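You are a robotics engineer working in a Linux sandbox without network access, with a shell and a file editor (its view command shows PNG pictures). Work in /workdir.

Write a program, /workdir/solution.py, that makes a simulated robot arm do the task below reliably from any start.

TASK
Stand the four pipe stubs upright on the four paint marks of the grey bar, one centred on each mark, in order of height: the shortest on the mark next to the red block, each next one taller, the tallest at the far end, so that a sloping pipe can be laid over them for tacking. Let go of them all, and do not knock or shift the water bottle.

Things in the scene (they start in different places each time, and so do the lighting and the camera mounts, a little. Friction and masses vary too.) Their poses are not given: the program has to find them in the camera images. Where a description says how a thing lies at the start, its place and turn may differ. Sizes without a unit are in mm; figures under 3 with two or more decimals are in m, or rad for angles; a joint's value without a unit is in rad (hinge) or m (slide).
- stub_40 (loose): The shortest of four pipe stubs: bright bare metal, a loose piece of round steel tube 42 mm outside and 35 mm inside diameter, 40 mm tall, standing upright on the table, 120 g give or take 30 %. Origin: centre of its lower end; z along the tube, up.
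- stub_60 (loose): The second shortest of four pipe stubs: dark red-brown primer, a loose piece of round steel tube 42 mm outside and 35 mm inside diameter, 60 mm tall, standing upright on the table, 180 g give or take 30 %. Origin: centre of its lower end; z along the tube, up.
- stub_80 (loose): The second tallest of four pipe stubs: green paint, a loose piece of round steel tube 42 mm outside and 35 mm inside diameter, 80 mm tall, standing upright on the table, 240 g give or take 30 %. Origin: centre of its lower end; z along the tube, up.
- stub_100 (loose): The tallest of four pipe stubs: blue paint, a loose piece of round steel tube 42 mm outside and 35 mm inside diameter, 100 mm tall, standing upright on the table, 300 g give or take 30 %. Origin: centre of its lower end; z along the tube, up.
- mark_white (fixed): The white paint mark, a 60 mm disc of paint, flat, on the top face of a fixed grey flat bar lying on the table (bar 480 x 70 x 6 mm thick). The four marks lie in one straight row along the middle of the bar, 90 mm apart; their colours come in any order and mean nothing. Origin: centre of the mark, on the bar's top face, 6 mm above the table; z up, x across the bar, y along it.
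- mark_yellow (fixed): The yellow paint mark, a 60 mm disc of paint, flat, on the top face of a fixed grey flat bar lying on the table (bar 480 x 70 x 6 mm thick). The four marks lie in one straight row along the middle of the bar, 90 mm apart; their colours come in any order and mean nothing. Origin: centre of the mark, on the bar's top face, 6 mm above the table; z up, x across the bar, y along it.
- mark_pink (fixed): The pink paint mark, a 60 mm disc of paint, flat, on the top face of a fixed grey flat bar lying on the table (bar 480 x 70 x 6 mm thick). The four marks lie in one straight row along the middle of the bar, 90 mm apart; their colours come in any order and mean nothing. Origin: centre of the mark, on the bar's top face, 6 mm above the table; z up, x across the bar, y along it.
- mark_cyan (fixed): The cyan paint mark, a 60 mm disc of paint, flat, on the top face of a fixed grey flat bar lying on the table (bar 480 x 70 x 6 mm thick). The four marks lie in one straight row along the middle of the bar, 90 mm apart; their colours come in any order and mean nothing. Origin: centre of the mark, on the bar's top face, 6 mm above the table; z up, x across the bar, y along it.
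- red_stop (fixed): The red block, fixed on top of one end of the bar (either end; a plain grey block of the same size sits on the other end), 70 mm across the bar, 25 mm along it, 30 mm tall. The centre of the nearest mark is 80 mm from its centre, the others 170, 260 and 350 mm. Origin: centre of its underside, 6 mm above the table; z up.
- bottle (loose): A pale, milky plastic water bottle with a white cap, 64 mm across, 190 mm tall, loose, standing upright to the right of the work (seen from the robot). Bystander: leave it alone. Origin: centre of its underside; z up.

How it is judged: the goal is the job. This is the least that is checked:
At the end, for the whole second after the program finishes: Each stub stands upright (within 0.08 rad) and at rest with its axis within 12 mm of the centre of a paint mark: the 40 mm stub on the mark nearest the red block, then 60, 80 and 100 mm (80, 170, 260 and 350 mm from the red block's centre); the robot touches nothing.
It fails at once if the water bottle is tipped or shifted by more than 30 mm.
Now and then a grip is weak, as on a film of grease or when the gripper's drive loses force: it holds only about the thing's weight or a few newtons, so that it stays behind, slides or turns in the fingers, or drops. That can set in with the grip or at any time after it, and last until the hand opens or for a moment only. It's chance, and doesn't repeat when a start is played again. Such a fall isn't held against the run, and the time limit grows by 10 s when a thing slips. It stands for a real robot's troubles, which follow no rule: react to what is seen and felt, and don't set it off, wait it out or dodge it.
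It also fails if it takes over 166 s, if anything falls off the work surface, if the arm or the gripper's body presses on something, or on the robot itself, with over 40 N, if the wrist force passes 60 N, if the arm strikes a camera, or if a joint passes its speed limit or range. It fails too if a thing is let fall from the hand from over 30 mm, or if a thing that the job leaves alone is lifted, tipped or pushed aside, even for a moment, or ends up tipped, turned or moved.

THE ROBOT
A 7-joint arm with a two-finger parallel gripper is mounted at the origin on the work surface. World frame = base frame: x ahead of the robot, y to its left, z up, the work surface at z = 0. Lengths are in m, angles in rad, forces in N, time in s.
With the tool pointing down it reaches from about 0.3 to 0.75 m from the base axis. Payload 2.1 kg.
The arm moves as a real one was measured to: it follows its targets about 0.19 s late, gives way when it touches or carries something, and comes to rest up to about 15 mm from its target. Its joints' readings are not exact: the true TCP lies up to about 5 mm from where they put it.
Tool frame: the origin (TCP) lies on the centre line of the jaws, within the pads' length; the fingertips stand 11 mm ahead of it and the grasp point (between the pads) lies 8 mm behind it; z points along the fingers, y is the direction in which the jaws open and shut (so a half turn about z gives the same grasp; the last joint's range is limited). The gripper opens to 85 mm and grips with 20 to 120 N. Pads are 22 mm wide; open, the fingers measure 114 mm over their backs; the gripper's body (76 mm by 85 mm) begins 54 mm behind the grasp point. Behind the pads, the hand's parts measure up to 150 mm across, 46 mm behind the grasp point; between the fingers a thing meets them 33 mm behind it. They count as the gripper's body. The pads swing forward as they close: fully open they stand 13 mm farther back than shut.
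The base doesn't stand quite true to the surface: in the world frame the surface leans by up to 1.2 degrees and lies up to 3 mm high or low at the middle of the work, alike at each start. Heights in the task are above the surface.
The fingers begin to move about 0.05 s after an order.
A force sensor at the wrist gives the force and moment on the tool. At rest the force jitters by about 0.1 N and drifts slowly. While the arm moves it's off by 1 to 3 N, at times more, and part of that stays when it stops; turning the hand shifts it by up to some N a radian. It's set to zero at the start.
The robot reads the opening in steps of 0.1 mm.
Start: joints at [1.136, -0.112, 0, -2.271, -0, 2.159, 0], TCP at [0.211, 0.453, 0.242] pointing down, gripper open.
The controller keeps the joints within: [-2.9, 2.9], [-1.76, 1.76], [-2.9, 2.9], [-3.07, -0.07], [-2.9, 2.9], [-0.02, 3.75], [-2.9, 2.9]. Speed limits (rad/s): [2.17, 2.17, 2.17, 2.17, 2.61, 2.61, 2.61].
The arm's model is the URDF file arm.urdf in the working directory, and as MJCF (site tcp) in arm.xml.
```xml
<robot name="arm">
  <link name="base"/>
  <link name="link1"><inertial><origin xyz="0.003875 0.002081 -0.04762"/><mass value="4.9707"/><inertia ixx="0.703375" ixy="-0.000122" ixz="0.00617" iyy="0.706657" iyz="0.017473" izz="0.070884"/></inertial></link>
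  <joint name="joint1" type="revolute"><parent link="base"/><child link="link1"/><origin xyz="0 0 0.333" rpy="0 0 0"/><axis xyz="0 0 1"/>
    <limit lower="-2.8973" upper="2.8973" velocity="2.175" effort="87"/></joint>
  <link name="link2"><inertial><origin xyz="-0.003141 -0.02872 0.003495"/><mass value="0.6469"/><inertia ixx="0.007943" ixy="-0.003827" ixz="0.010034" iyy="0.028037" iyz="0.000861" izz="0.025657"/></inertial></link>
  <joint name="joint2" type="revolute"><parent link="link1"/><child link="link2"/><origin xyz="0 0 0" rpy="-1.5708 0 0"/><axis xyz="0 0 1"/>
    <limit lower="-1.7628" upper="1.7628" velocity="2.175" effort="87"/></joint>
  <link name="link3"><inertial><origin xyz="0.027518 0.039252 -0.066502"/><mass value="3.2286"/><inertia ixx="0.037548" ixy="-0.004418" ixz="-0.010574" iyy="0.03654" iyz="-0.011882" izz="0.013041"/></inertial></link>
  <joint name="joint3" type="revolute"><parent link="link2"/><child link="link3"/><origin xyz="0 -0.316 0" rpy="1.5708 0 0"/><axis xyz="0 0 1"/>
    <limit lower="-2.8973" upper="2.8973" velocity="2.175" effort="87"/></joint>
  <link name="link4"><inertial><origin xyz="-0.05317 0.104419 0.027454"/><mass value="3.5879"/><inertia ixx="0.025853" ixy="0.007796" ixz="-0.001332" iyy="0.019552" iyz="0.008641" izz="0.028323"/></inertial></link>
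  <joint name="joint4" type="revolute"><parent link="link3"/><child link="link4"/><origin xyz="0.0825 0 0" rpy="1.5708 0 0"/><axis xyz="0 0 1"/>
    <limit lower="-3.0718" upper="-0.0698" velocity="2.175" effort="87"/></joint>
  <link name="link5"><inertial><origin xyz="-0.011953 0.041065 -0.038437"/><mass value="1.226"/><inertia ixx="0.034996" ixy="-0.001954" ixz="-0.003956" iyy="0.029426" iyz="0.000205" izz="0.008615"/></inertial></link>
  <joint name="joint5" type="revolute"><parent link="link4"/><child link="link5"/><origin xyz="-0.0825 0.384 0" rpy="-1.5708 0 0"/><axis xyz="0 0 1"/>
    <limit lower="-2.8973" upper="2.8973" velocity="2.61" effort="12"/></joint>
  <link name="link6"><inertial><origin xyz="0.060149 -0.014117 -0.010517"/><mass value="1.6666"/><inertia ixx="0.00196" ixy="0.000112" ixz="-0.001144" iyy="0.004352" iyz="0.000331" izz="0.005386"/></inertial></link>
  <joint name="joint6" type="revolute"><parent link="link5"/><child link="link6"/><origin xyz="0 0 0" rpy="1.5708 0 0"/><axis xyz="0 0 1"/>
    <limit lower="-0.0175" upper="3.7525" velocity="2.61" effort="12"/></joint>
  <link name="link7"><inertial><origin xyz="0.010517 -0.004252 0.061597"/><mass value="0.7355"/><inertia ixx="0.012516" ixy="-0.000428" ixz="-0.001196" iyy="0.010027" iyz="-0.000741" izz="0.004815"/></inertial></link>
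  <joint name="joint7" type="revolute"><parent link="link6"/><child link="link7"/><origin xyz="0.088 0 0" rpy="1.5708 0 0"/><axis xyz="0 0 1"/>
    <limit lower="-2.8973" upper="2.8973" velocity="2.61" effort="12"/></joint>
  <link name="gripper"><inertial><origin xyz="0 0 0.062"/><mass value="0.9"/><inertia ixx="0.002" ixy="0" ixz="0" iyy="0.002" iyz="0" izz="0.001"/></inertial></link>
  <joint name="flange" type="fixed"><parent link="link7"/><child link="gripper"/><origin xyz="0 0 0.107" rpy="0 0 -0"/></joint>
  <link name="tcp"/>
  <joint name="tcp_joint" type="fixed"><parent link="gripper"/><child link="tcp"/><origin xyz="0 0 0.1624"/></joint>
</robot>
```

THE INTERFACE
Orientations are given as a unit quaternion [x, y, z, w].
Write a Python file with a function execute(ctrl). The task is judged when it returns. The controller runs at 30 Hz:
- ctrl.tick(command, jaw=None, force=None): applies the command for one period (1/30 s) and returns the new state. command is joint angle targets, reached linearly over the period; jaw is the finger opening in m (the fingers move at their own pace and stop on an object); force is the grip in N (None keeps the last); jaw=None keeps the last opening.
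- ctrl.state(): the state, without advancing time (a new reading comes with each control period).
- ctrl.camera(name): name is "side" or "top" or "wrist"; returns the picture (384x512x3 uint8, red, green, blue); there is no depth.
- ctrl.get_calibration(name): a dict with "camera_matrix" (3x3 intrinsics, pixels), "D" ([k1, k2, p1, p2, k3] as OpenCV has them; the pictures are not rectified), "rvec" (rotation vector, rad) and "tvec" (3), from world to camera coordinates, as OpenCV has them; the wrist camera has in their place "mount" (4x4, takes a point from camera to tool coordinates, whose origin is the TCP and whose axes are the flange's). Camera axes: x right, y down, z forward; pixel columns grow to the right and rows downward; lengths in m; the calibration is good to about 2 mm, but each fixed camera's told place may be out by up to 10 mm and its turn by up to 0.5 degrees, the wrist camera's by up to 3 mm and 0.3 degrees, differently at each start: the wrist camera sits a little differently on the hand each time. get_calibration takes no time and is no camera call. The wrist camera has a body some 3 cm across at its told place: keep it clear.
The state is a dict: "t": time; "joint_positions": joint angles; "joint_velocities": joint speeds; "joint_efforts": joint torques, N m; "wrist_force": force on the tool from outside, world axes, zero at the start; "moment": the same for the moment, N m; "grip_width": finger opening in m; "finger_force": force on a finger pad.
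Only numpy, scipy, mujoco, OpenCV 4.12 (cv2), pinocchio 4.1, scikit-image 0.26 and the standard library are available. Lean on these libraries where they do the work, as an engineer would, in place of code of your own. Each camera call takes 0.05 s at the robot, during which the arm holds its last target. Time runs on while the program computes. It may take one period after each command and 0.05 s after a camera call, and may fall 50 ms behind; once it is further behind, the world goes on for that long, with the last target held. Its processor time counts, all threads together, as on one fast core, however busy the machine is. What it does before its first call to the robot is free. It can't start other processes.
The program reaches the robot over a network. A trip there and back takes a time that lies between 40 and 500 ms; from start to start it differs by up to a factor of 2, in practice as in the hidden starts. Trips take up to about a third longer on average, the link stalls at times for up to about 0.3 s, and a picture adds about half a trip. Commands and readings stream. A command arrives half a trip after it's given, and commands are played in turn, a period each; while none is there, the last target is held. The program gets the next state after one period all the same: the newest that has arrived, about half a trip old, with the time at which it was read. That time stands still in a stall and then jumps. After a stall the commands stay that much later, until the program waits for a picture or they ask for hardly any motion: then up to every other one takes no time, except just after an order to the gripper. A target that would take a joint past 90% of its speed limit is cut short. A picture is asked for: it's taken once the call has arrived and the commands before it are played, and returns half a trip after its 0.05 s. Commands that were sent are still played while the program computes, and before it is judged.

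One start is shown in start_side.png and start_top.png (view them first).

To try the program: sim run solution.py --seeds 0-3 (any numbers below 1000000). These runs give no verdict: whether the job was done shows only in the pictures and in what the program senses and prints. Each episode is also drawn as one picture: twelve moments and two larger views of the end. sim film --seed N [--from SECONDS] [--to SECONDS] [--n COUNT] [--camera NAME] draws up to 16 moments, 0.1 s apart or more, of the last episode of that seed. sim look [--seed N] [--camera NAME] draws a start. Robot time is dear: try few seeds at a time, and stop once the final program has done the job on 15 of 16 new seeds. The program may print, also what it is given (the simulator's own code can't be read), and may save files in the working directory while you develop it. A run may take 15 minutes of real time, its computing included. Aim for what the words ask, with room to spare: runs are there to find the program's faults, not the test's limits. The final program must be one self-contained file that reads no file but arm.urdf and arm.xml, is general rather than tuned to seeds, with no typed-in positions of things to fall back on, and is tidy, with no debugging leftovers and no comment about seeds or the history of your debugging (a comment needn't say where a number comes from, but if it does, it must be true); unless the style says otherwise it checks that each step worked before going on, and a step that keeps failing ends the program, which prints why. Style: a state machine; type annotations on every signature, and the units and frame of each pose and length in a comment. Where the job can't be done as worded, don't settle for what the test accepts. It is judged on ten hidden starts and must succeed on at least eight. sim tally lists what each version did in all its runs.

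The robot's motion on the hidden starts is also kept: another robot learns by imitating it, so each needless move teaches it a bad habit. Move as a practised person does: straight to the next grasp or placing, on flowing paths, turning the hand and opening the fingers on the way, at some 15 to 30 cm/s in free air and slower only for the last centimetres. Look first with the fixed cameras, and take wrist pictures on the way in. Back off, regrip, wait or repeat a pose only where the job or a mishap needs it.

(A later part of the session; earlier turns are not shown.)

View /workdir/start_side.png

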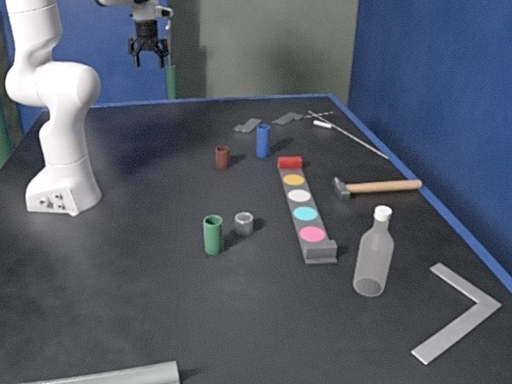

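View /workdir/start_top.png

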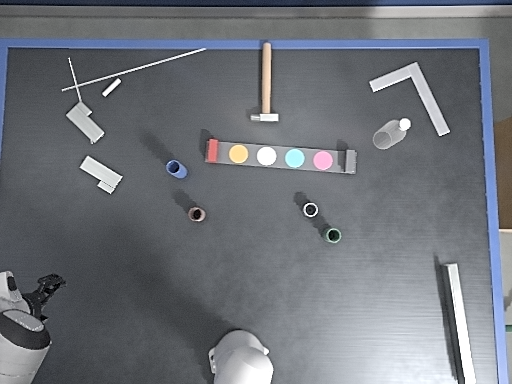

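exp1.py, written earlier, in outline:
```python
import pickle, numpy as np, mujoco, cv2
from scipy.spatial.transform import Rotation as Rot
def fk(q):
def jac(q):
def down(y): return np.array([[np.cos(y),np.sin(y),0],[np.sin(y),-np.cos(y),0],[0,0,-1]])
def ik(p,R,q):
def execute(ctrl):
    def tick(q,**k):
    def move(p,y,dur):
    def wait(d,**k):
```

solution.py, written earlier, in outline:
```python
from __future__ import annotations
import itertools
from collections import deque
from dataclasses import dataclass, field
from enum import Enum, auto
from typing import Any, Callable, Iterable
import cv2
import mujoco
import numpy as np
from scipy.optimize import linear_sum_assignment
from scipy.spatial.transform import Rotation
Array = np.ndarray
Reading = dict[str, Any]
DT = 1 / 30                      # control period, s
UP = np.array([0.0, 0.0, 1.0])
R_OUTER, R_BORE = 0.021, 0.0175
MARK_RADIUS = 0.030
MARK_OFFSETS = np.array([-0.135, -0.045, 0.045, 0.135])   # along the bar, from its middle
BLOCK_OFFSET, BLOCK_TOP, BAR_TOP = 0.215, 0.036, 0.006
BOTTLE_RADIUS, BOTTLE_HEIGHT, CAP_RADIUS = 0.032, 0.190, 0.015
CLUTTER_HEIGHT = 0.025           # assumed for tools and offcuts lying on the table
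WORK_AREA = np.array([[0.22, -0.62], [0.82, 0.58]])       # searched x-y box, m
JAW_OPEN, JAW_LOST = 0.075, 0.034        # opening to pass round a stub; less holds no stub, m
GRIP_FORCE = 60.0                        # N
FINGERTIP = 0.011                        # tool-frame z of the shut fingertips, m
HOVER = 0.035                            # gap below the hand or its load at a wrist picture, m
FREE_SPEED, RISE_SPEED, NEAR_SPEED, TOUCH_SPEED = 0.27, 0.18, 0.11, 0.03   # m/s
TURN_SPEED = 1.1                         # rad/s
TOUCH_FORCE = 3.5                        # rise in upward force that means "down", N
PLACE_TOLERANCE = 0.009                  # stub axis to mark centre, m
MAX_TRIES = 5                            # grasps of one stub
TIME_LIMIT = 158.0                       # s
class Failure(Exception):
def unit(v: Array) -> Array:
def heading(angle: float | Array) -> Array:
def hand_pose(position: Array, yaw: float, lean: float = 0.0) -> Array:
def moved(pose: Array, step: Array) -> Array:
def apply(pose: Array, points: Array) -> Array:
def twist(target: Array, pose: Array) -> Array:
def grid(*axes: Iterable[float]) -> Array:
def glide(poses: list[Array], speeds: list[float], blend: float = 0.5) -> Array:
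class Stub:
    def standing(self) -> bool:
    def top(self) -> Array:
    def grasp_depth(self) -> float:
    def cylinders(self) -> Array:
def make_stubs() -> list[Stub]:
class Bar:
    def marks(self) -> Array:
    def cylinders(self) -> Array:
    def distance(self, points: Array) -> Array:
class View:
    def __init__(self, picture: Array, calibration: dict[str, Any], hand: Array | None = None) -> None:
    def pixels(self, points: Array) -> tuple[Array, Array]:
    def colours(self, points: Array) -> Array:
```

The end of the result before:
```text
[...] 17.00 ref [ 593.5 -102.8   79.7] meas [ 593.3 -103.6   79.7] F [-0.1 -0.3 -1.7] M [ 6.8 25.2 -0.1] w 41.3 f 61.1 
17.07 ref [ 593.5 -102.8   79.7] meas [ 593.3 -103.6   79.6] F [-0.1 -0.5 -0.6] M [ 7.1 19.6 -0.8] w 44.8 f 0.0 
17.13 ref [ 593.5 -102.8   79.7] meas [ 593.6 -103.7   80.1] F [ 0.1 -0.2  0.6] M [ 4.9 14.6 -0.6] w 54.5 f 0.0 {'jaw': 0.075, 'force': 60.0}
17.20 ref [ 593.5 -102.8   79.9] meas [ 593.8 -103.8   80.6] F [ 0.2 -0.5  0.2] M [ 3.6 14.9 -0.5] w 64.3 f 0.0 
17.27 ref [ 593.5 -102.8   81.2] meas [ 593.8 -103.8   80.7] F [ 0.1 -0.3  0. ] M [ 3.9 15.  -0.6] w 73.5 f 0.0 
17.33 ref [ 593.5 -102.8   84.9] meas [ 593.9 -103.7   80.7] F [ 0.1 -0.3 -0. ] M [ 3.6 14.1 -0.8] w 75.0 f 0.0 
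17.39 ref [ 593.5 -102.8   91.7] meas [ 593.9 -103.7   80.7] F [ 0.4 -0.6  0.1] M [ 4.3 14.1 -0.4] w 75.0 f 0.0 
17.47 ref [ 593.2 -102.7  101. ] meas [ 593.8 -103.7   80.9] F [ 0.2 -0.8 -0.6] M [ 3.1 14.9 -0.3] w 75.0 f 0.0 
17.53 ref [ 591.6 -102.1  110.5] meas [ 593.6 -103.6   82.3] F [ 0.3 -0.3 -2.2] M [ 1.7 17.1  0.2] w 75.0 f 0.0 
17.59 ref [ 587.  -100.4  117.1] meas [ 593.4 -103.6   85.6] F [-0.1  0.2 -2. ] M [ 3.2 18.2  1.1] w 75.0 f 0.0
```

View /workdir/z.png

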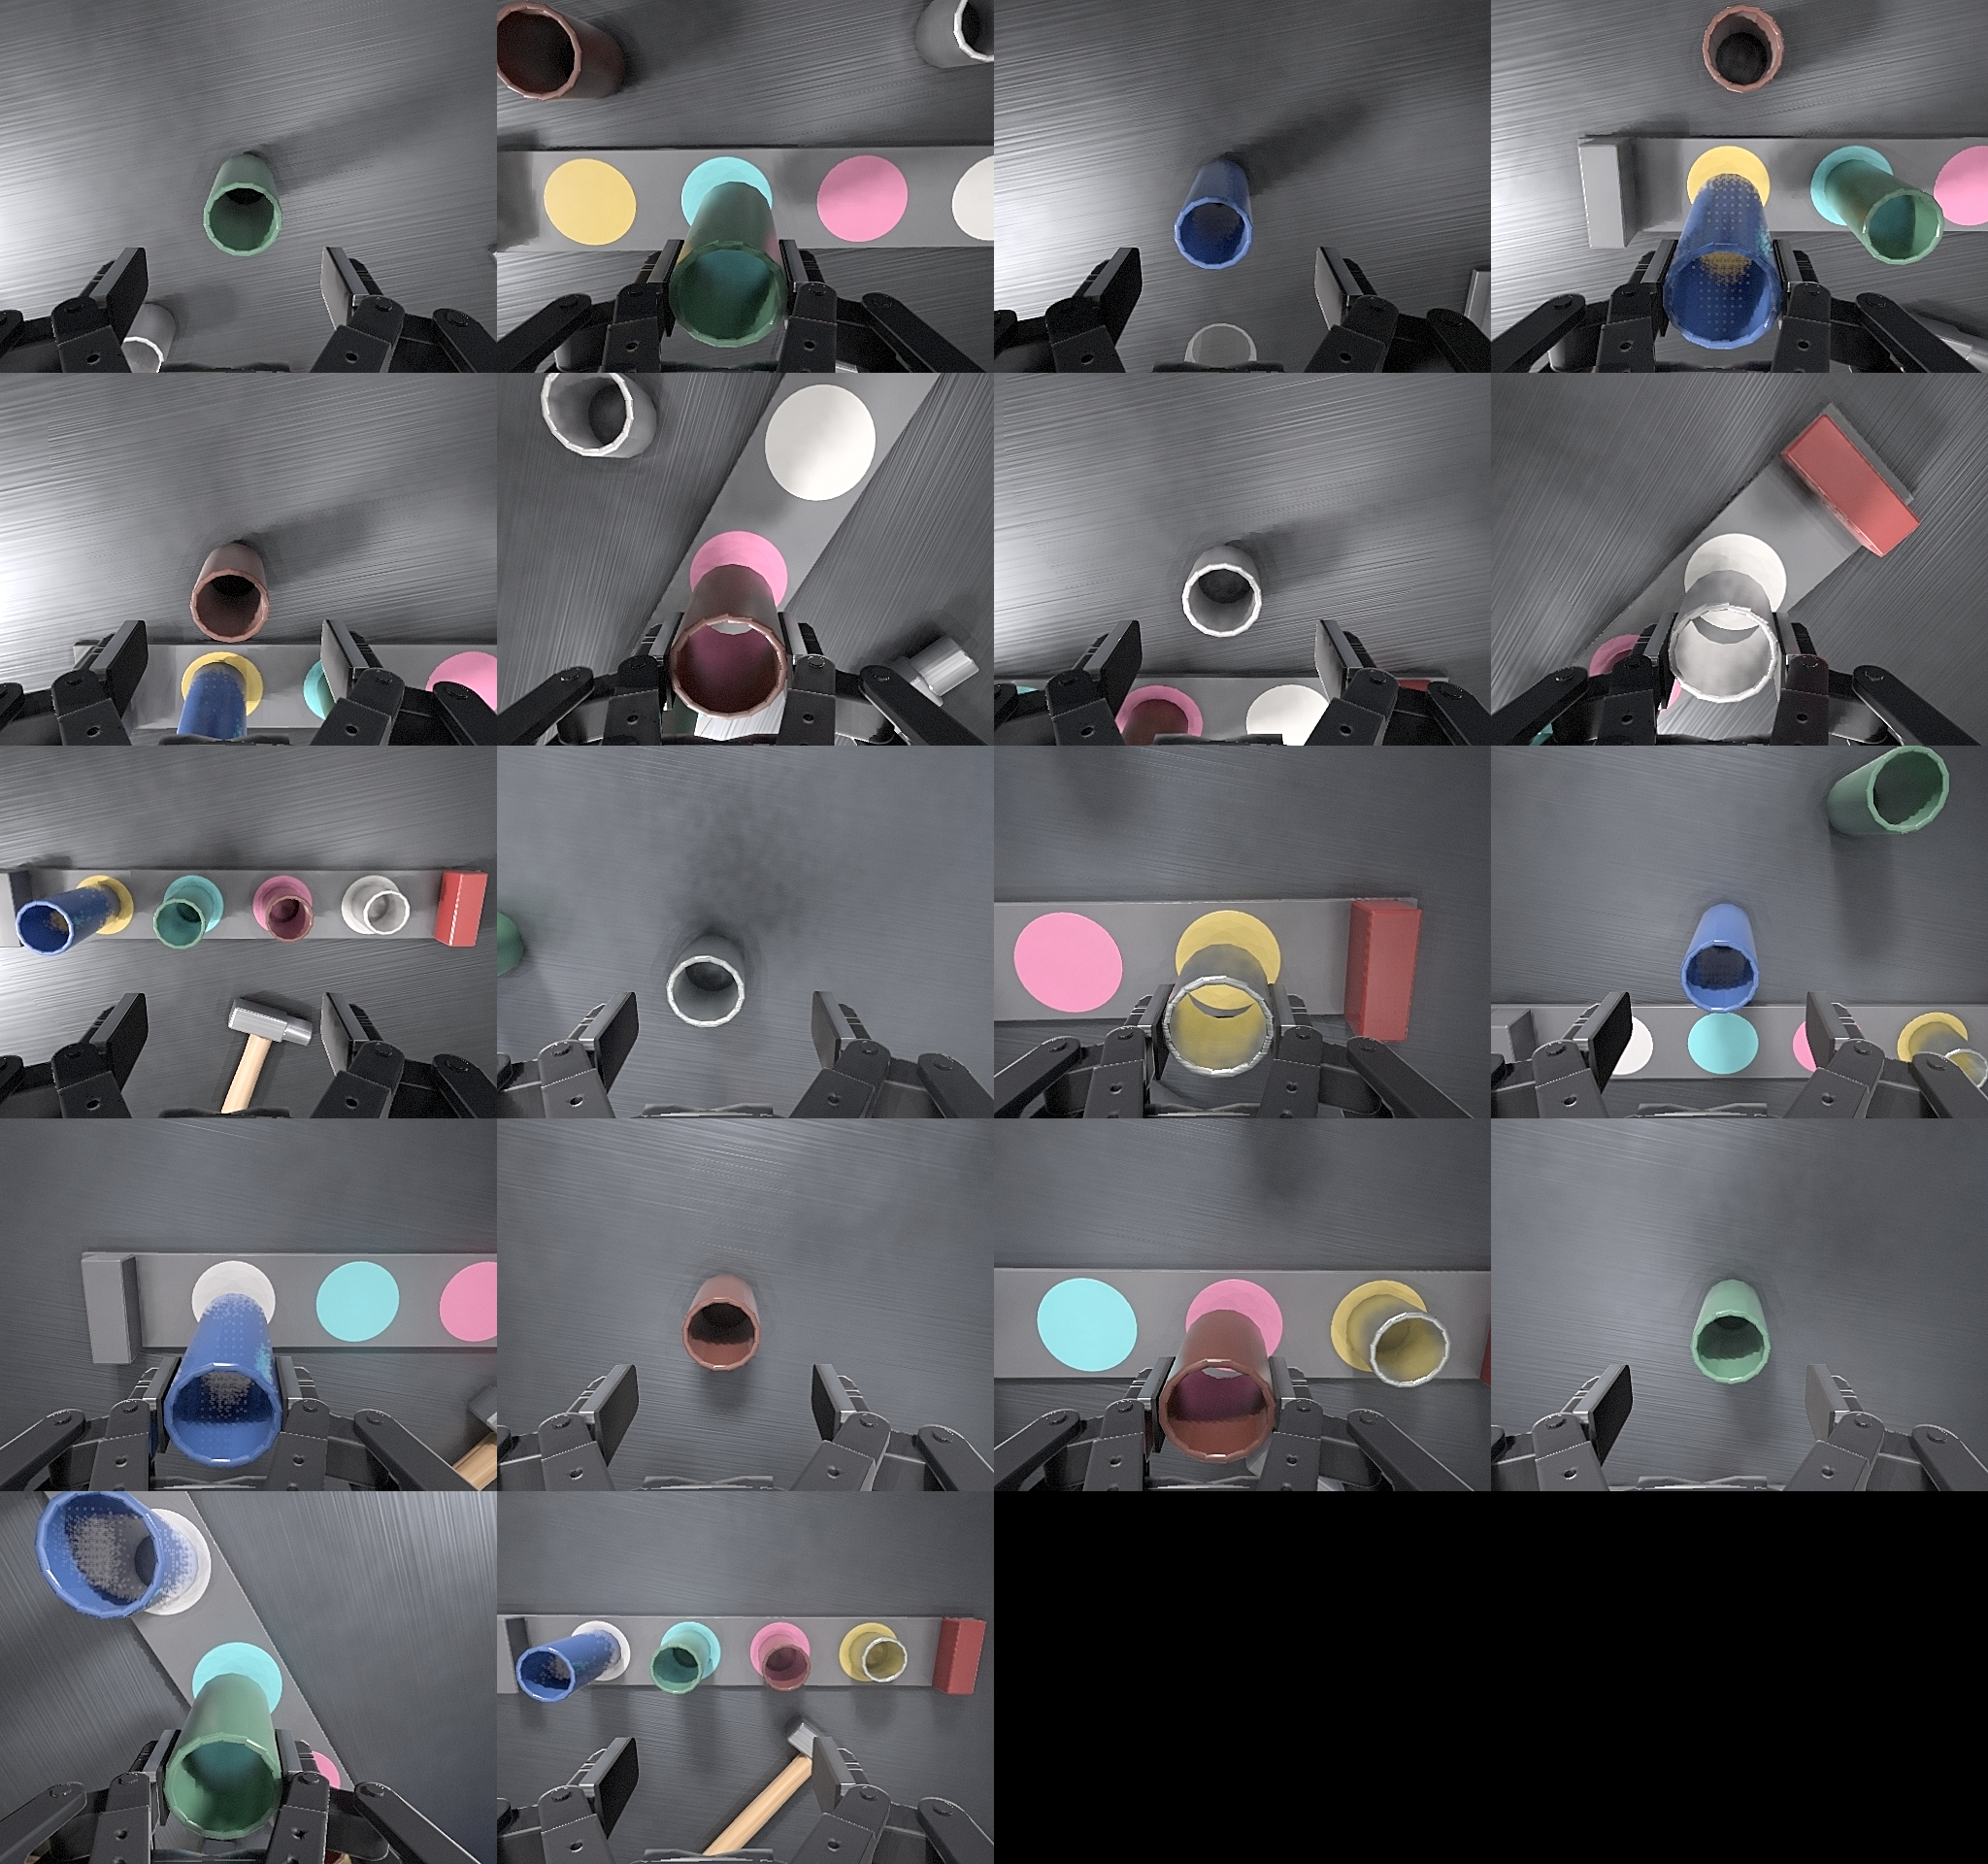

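```bash
cd /workdir; cat > ov.py <<'E'
import pickle,sys,cv2,numpy as np,solution as S
from solution import *
from exp1 import fk
from scipy.optimize import minimize
np.set_printoptions(suppress=True,linewidth=170,precision=1)
st=make_stubs();ims=[]
def draw(im,v,c,a,l,col=(255,0,0)):
    ac=np.linalg.svd(a[None])[2][1:];ring=heading(np.arange(40)*np.pi/20)[:,:2]@ac
    for r,s in((S.R_OUTER,1),(S.R_BORE,1),(S.R_OUTER,-1)):
        for x,y in zip(*v.pixels(c+a*l/2*s+r*ring)): cv2.circle(im,(int(round(x*3+1)),int(round(y*3+1))),1,col,-1)
if __name__=='__main__':
 for h in sys.argv[1:]:
    L=pickle.load(open(f'data/r_{h}.pkl','rb'))
    for n,im,s,k,i in L['pics'][2:]:
        if s['grip_width']>.05: continue
        T=fk(s['joint_positions']);v=View(im,L['cal'][n],T);stub=st[i['index']]
        def score(rows):
            ax=np.column_stack([np.sin(rows[:,3]),0*rows[:,3],-np.cos(rows[:,3])])
            return tube_score(v,apply(T,rows[:,:3]-ax*stub.length/2),ax@T[:3,:3].T,stub.length)
        rows=np.append(i['held_top'],0)+grid(np.arange(-5,6)*.001,np.arange(-3,4)*.001,np.arange(-3,4)*.002,np.arange(-3,4)*.02)
        f=[climb(score,r,np.array([.0005,.0005,.001,.01])) for r in rows[np.argsort(-score(rows))[:8]]];b,q=max(f,key=lambda x:x[1])
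        print(stub.name,i['held_top']*1e3,b*1e3,round(q,3))
        big=cv2.resize(im,None,fx=3,fy=3,interpolation=cv2.INTER_CUBIC);ax=np.array([np.sin(b[3]),0,-np.cos(b[3])])
        draw(big,v,apply(T,b[:3]-ax*stub.length/2),T[:3,:3]@ax,stub.length);ims.append(big[500:1120,500:960])
 cv2.imwrite('z.png',np.vstack([np.hstack(ims[i:i+4]) for i in range(0,len(ims),4)])[...,::-1])
E
python3 ov.py 9e226 8cead
```

View /workdir/z.png

```text
80 mm stub [ -0.6  -0.  -27.1] [ -2.   -0.9 -28.  -30.5] 0.587
100 mm stub [ -0.5   0.  -26.9] [  5.6   0.5 -22.1  38.2] 0.565
60 mm stub [ -1.2   0.  -26.2] [ -2.4  -0.5 -28.3 -33.5] 0.652
40 mm stub [ -1.6   0.  -16.9] [ -2.3  -0.7 -19.5 -29.1] 0.582
40 mm stub [ -2.2  -0.  -19.5] [ -1.8   2.4 -19.7 -26.6] 0.596
100 mm stub [ -0.4   0.  -27.3] [ -0.2   2.4 -26.9 -22.3] 0.56
60 mm stub [ -1.6  -0.  -25.5] [ -1.2   2.5 -25.9 -23.6] 0.562
80 mm stub [ -1.8  -0.  -27.3] [ -1.5   2.  -28.  -27.6] 0.568
```

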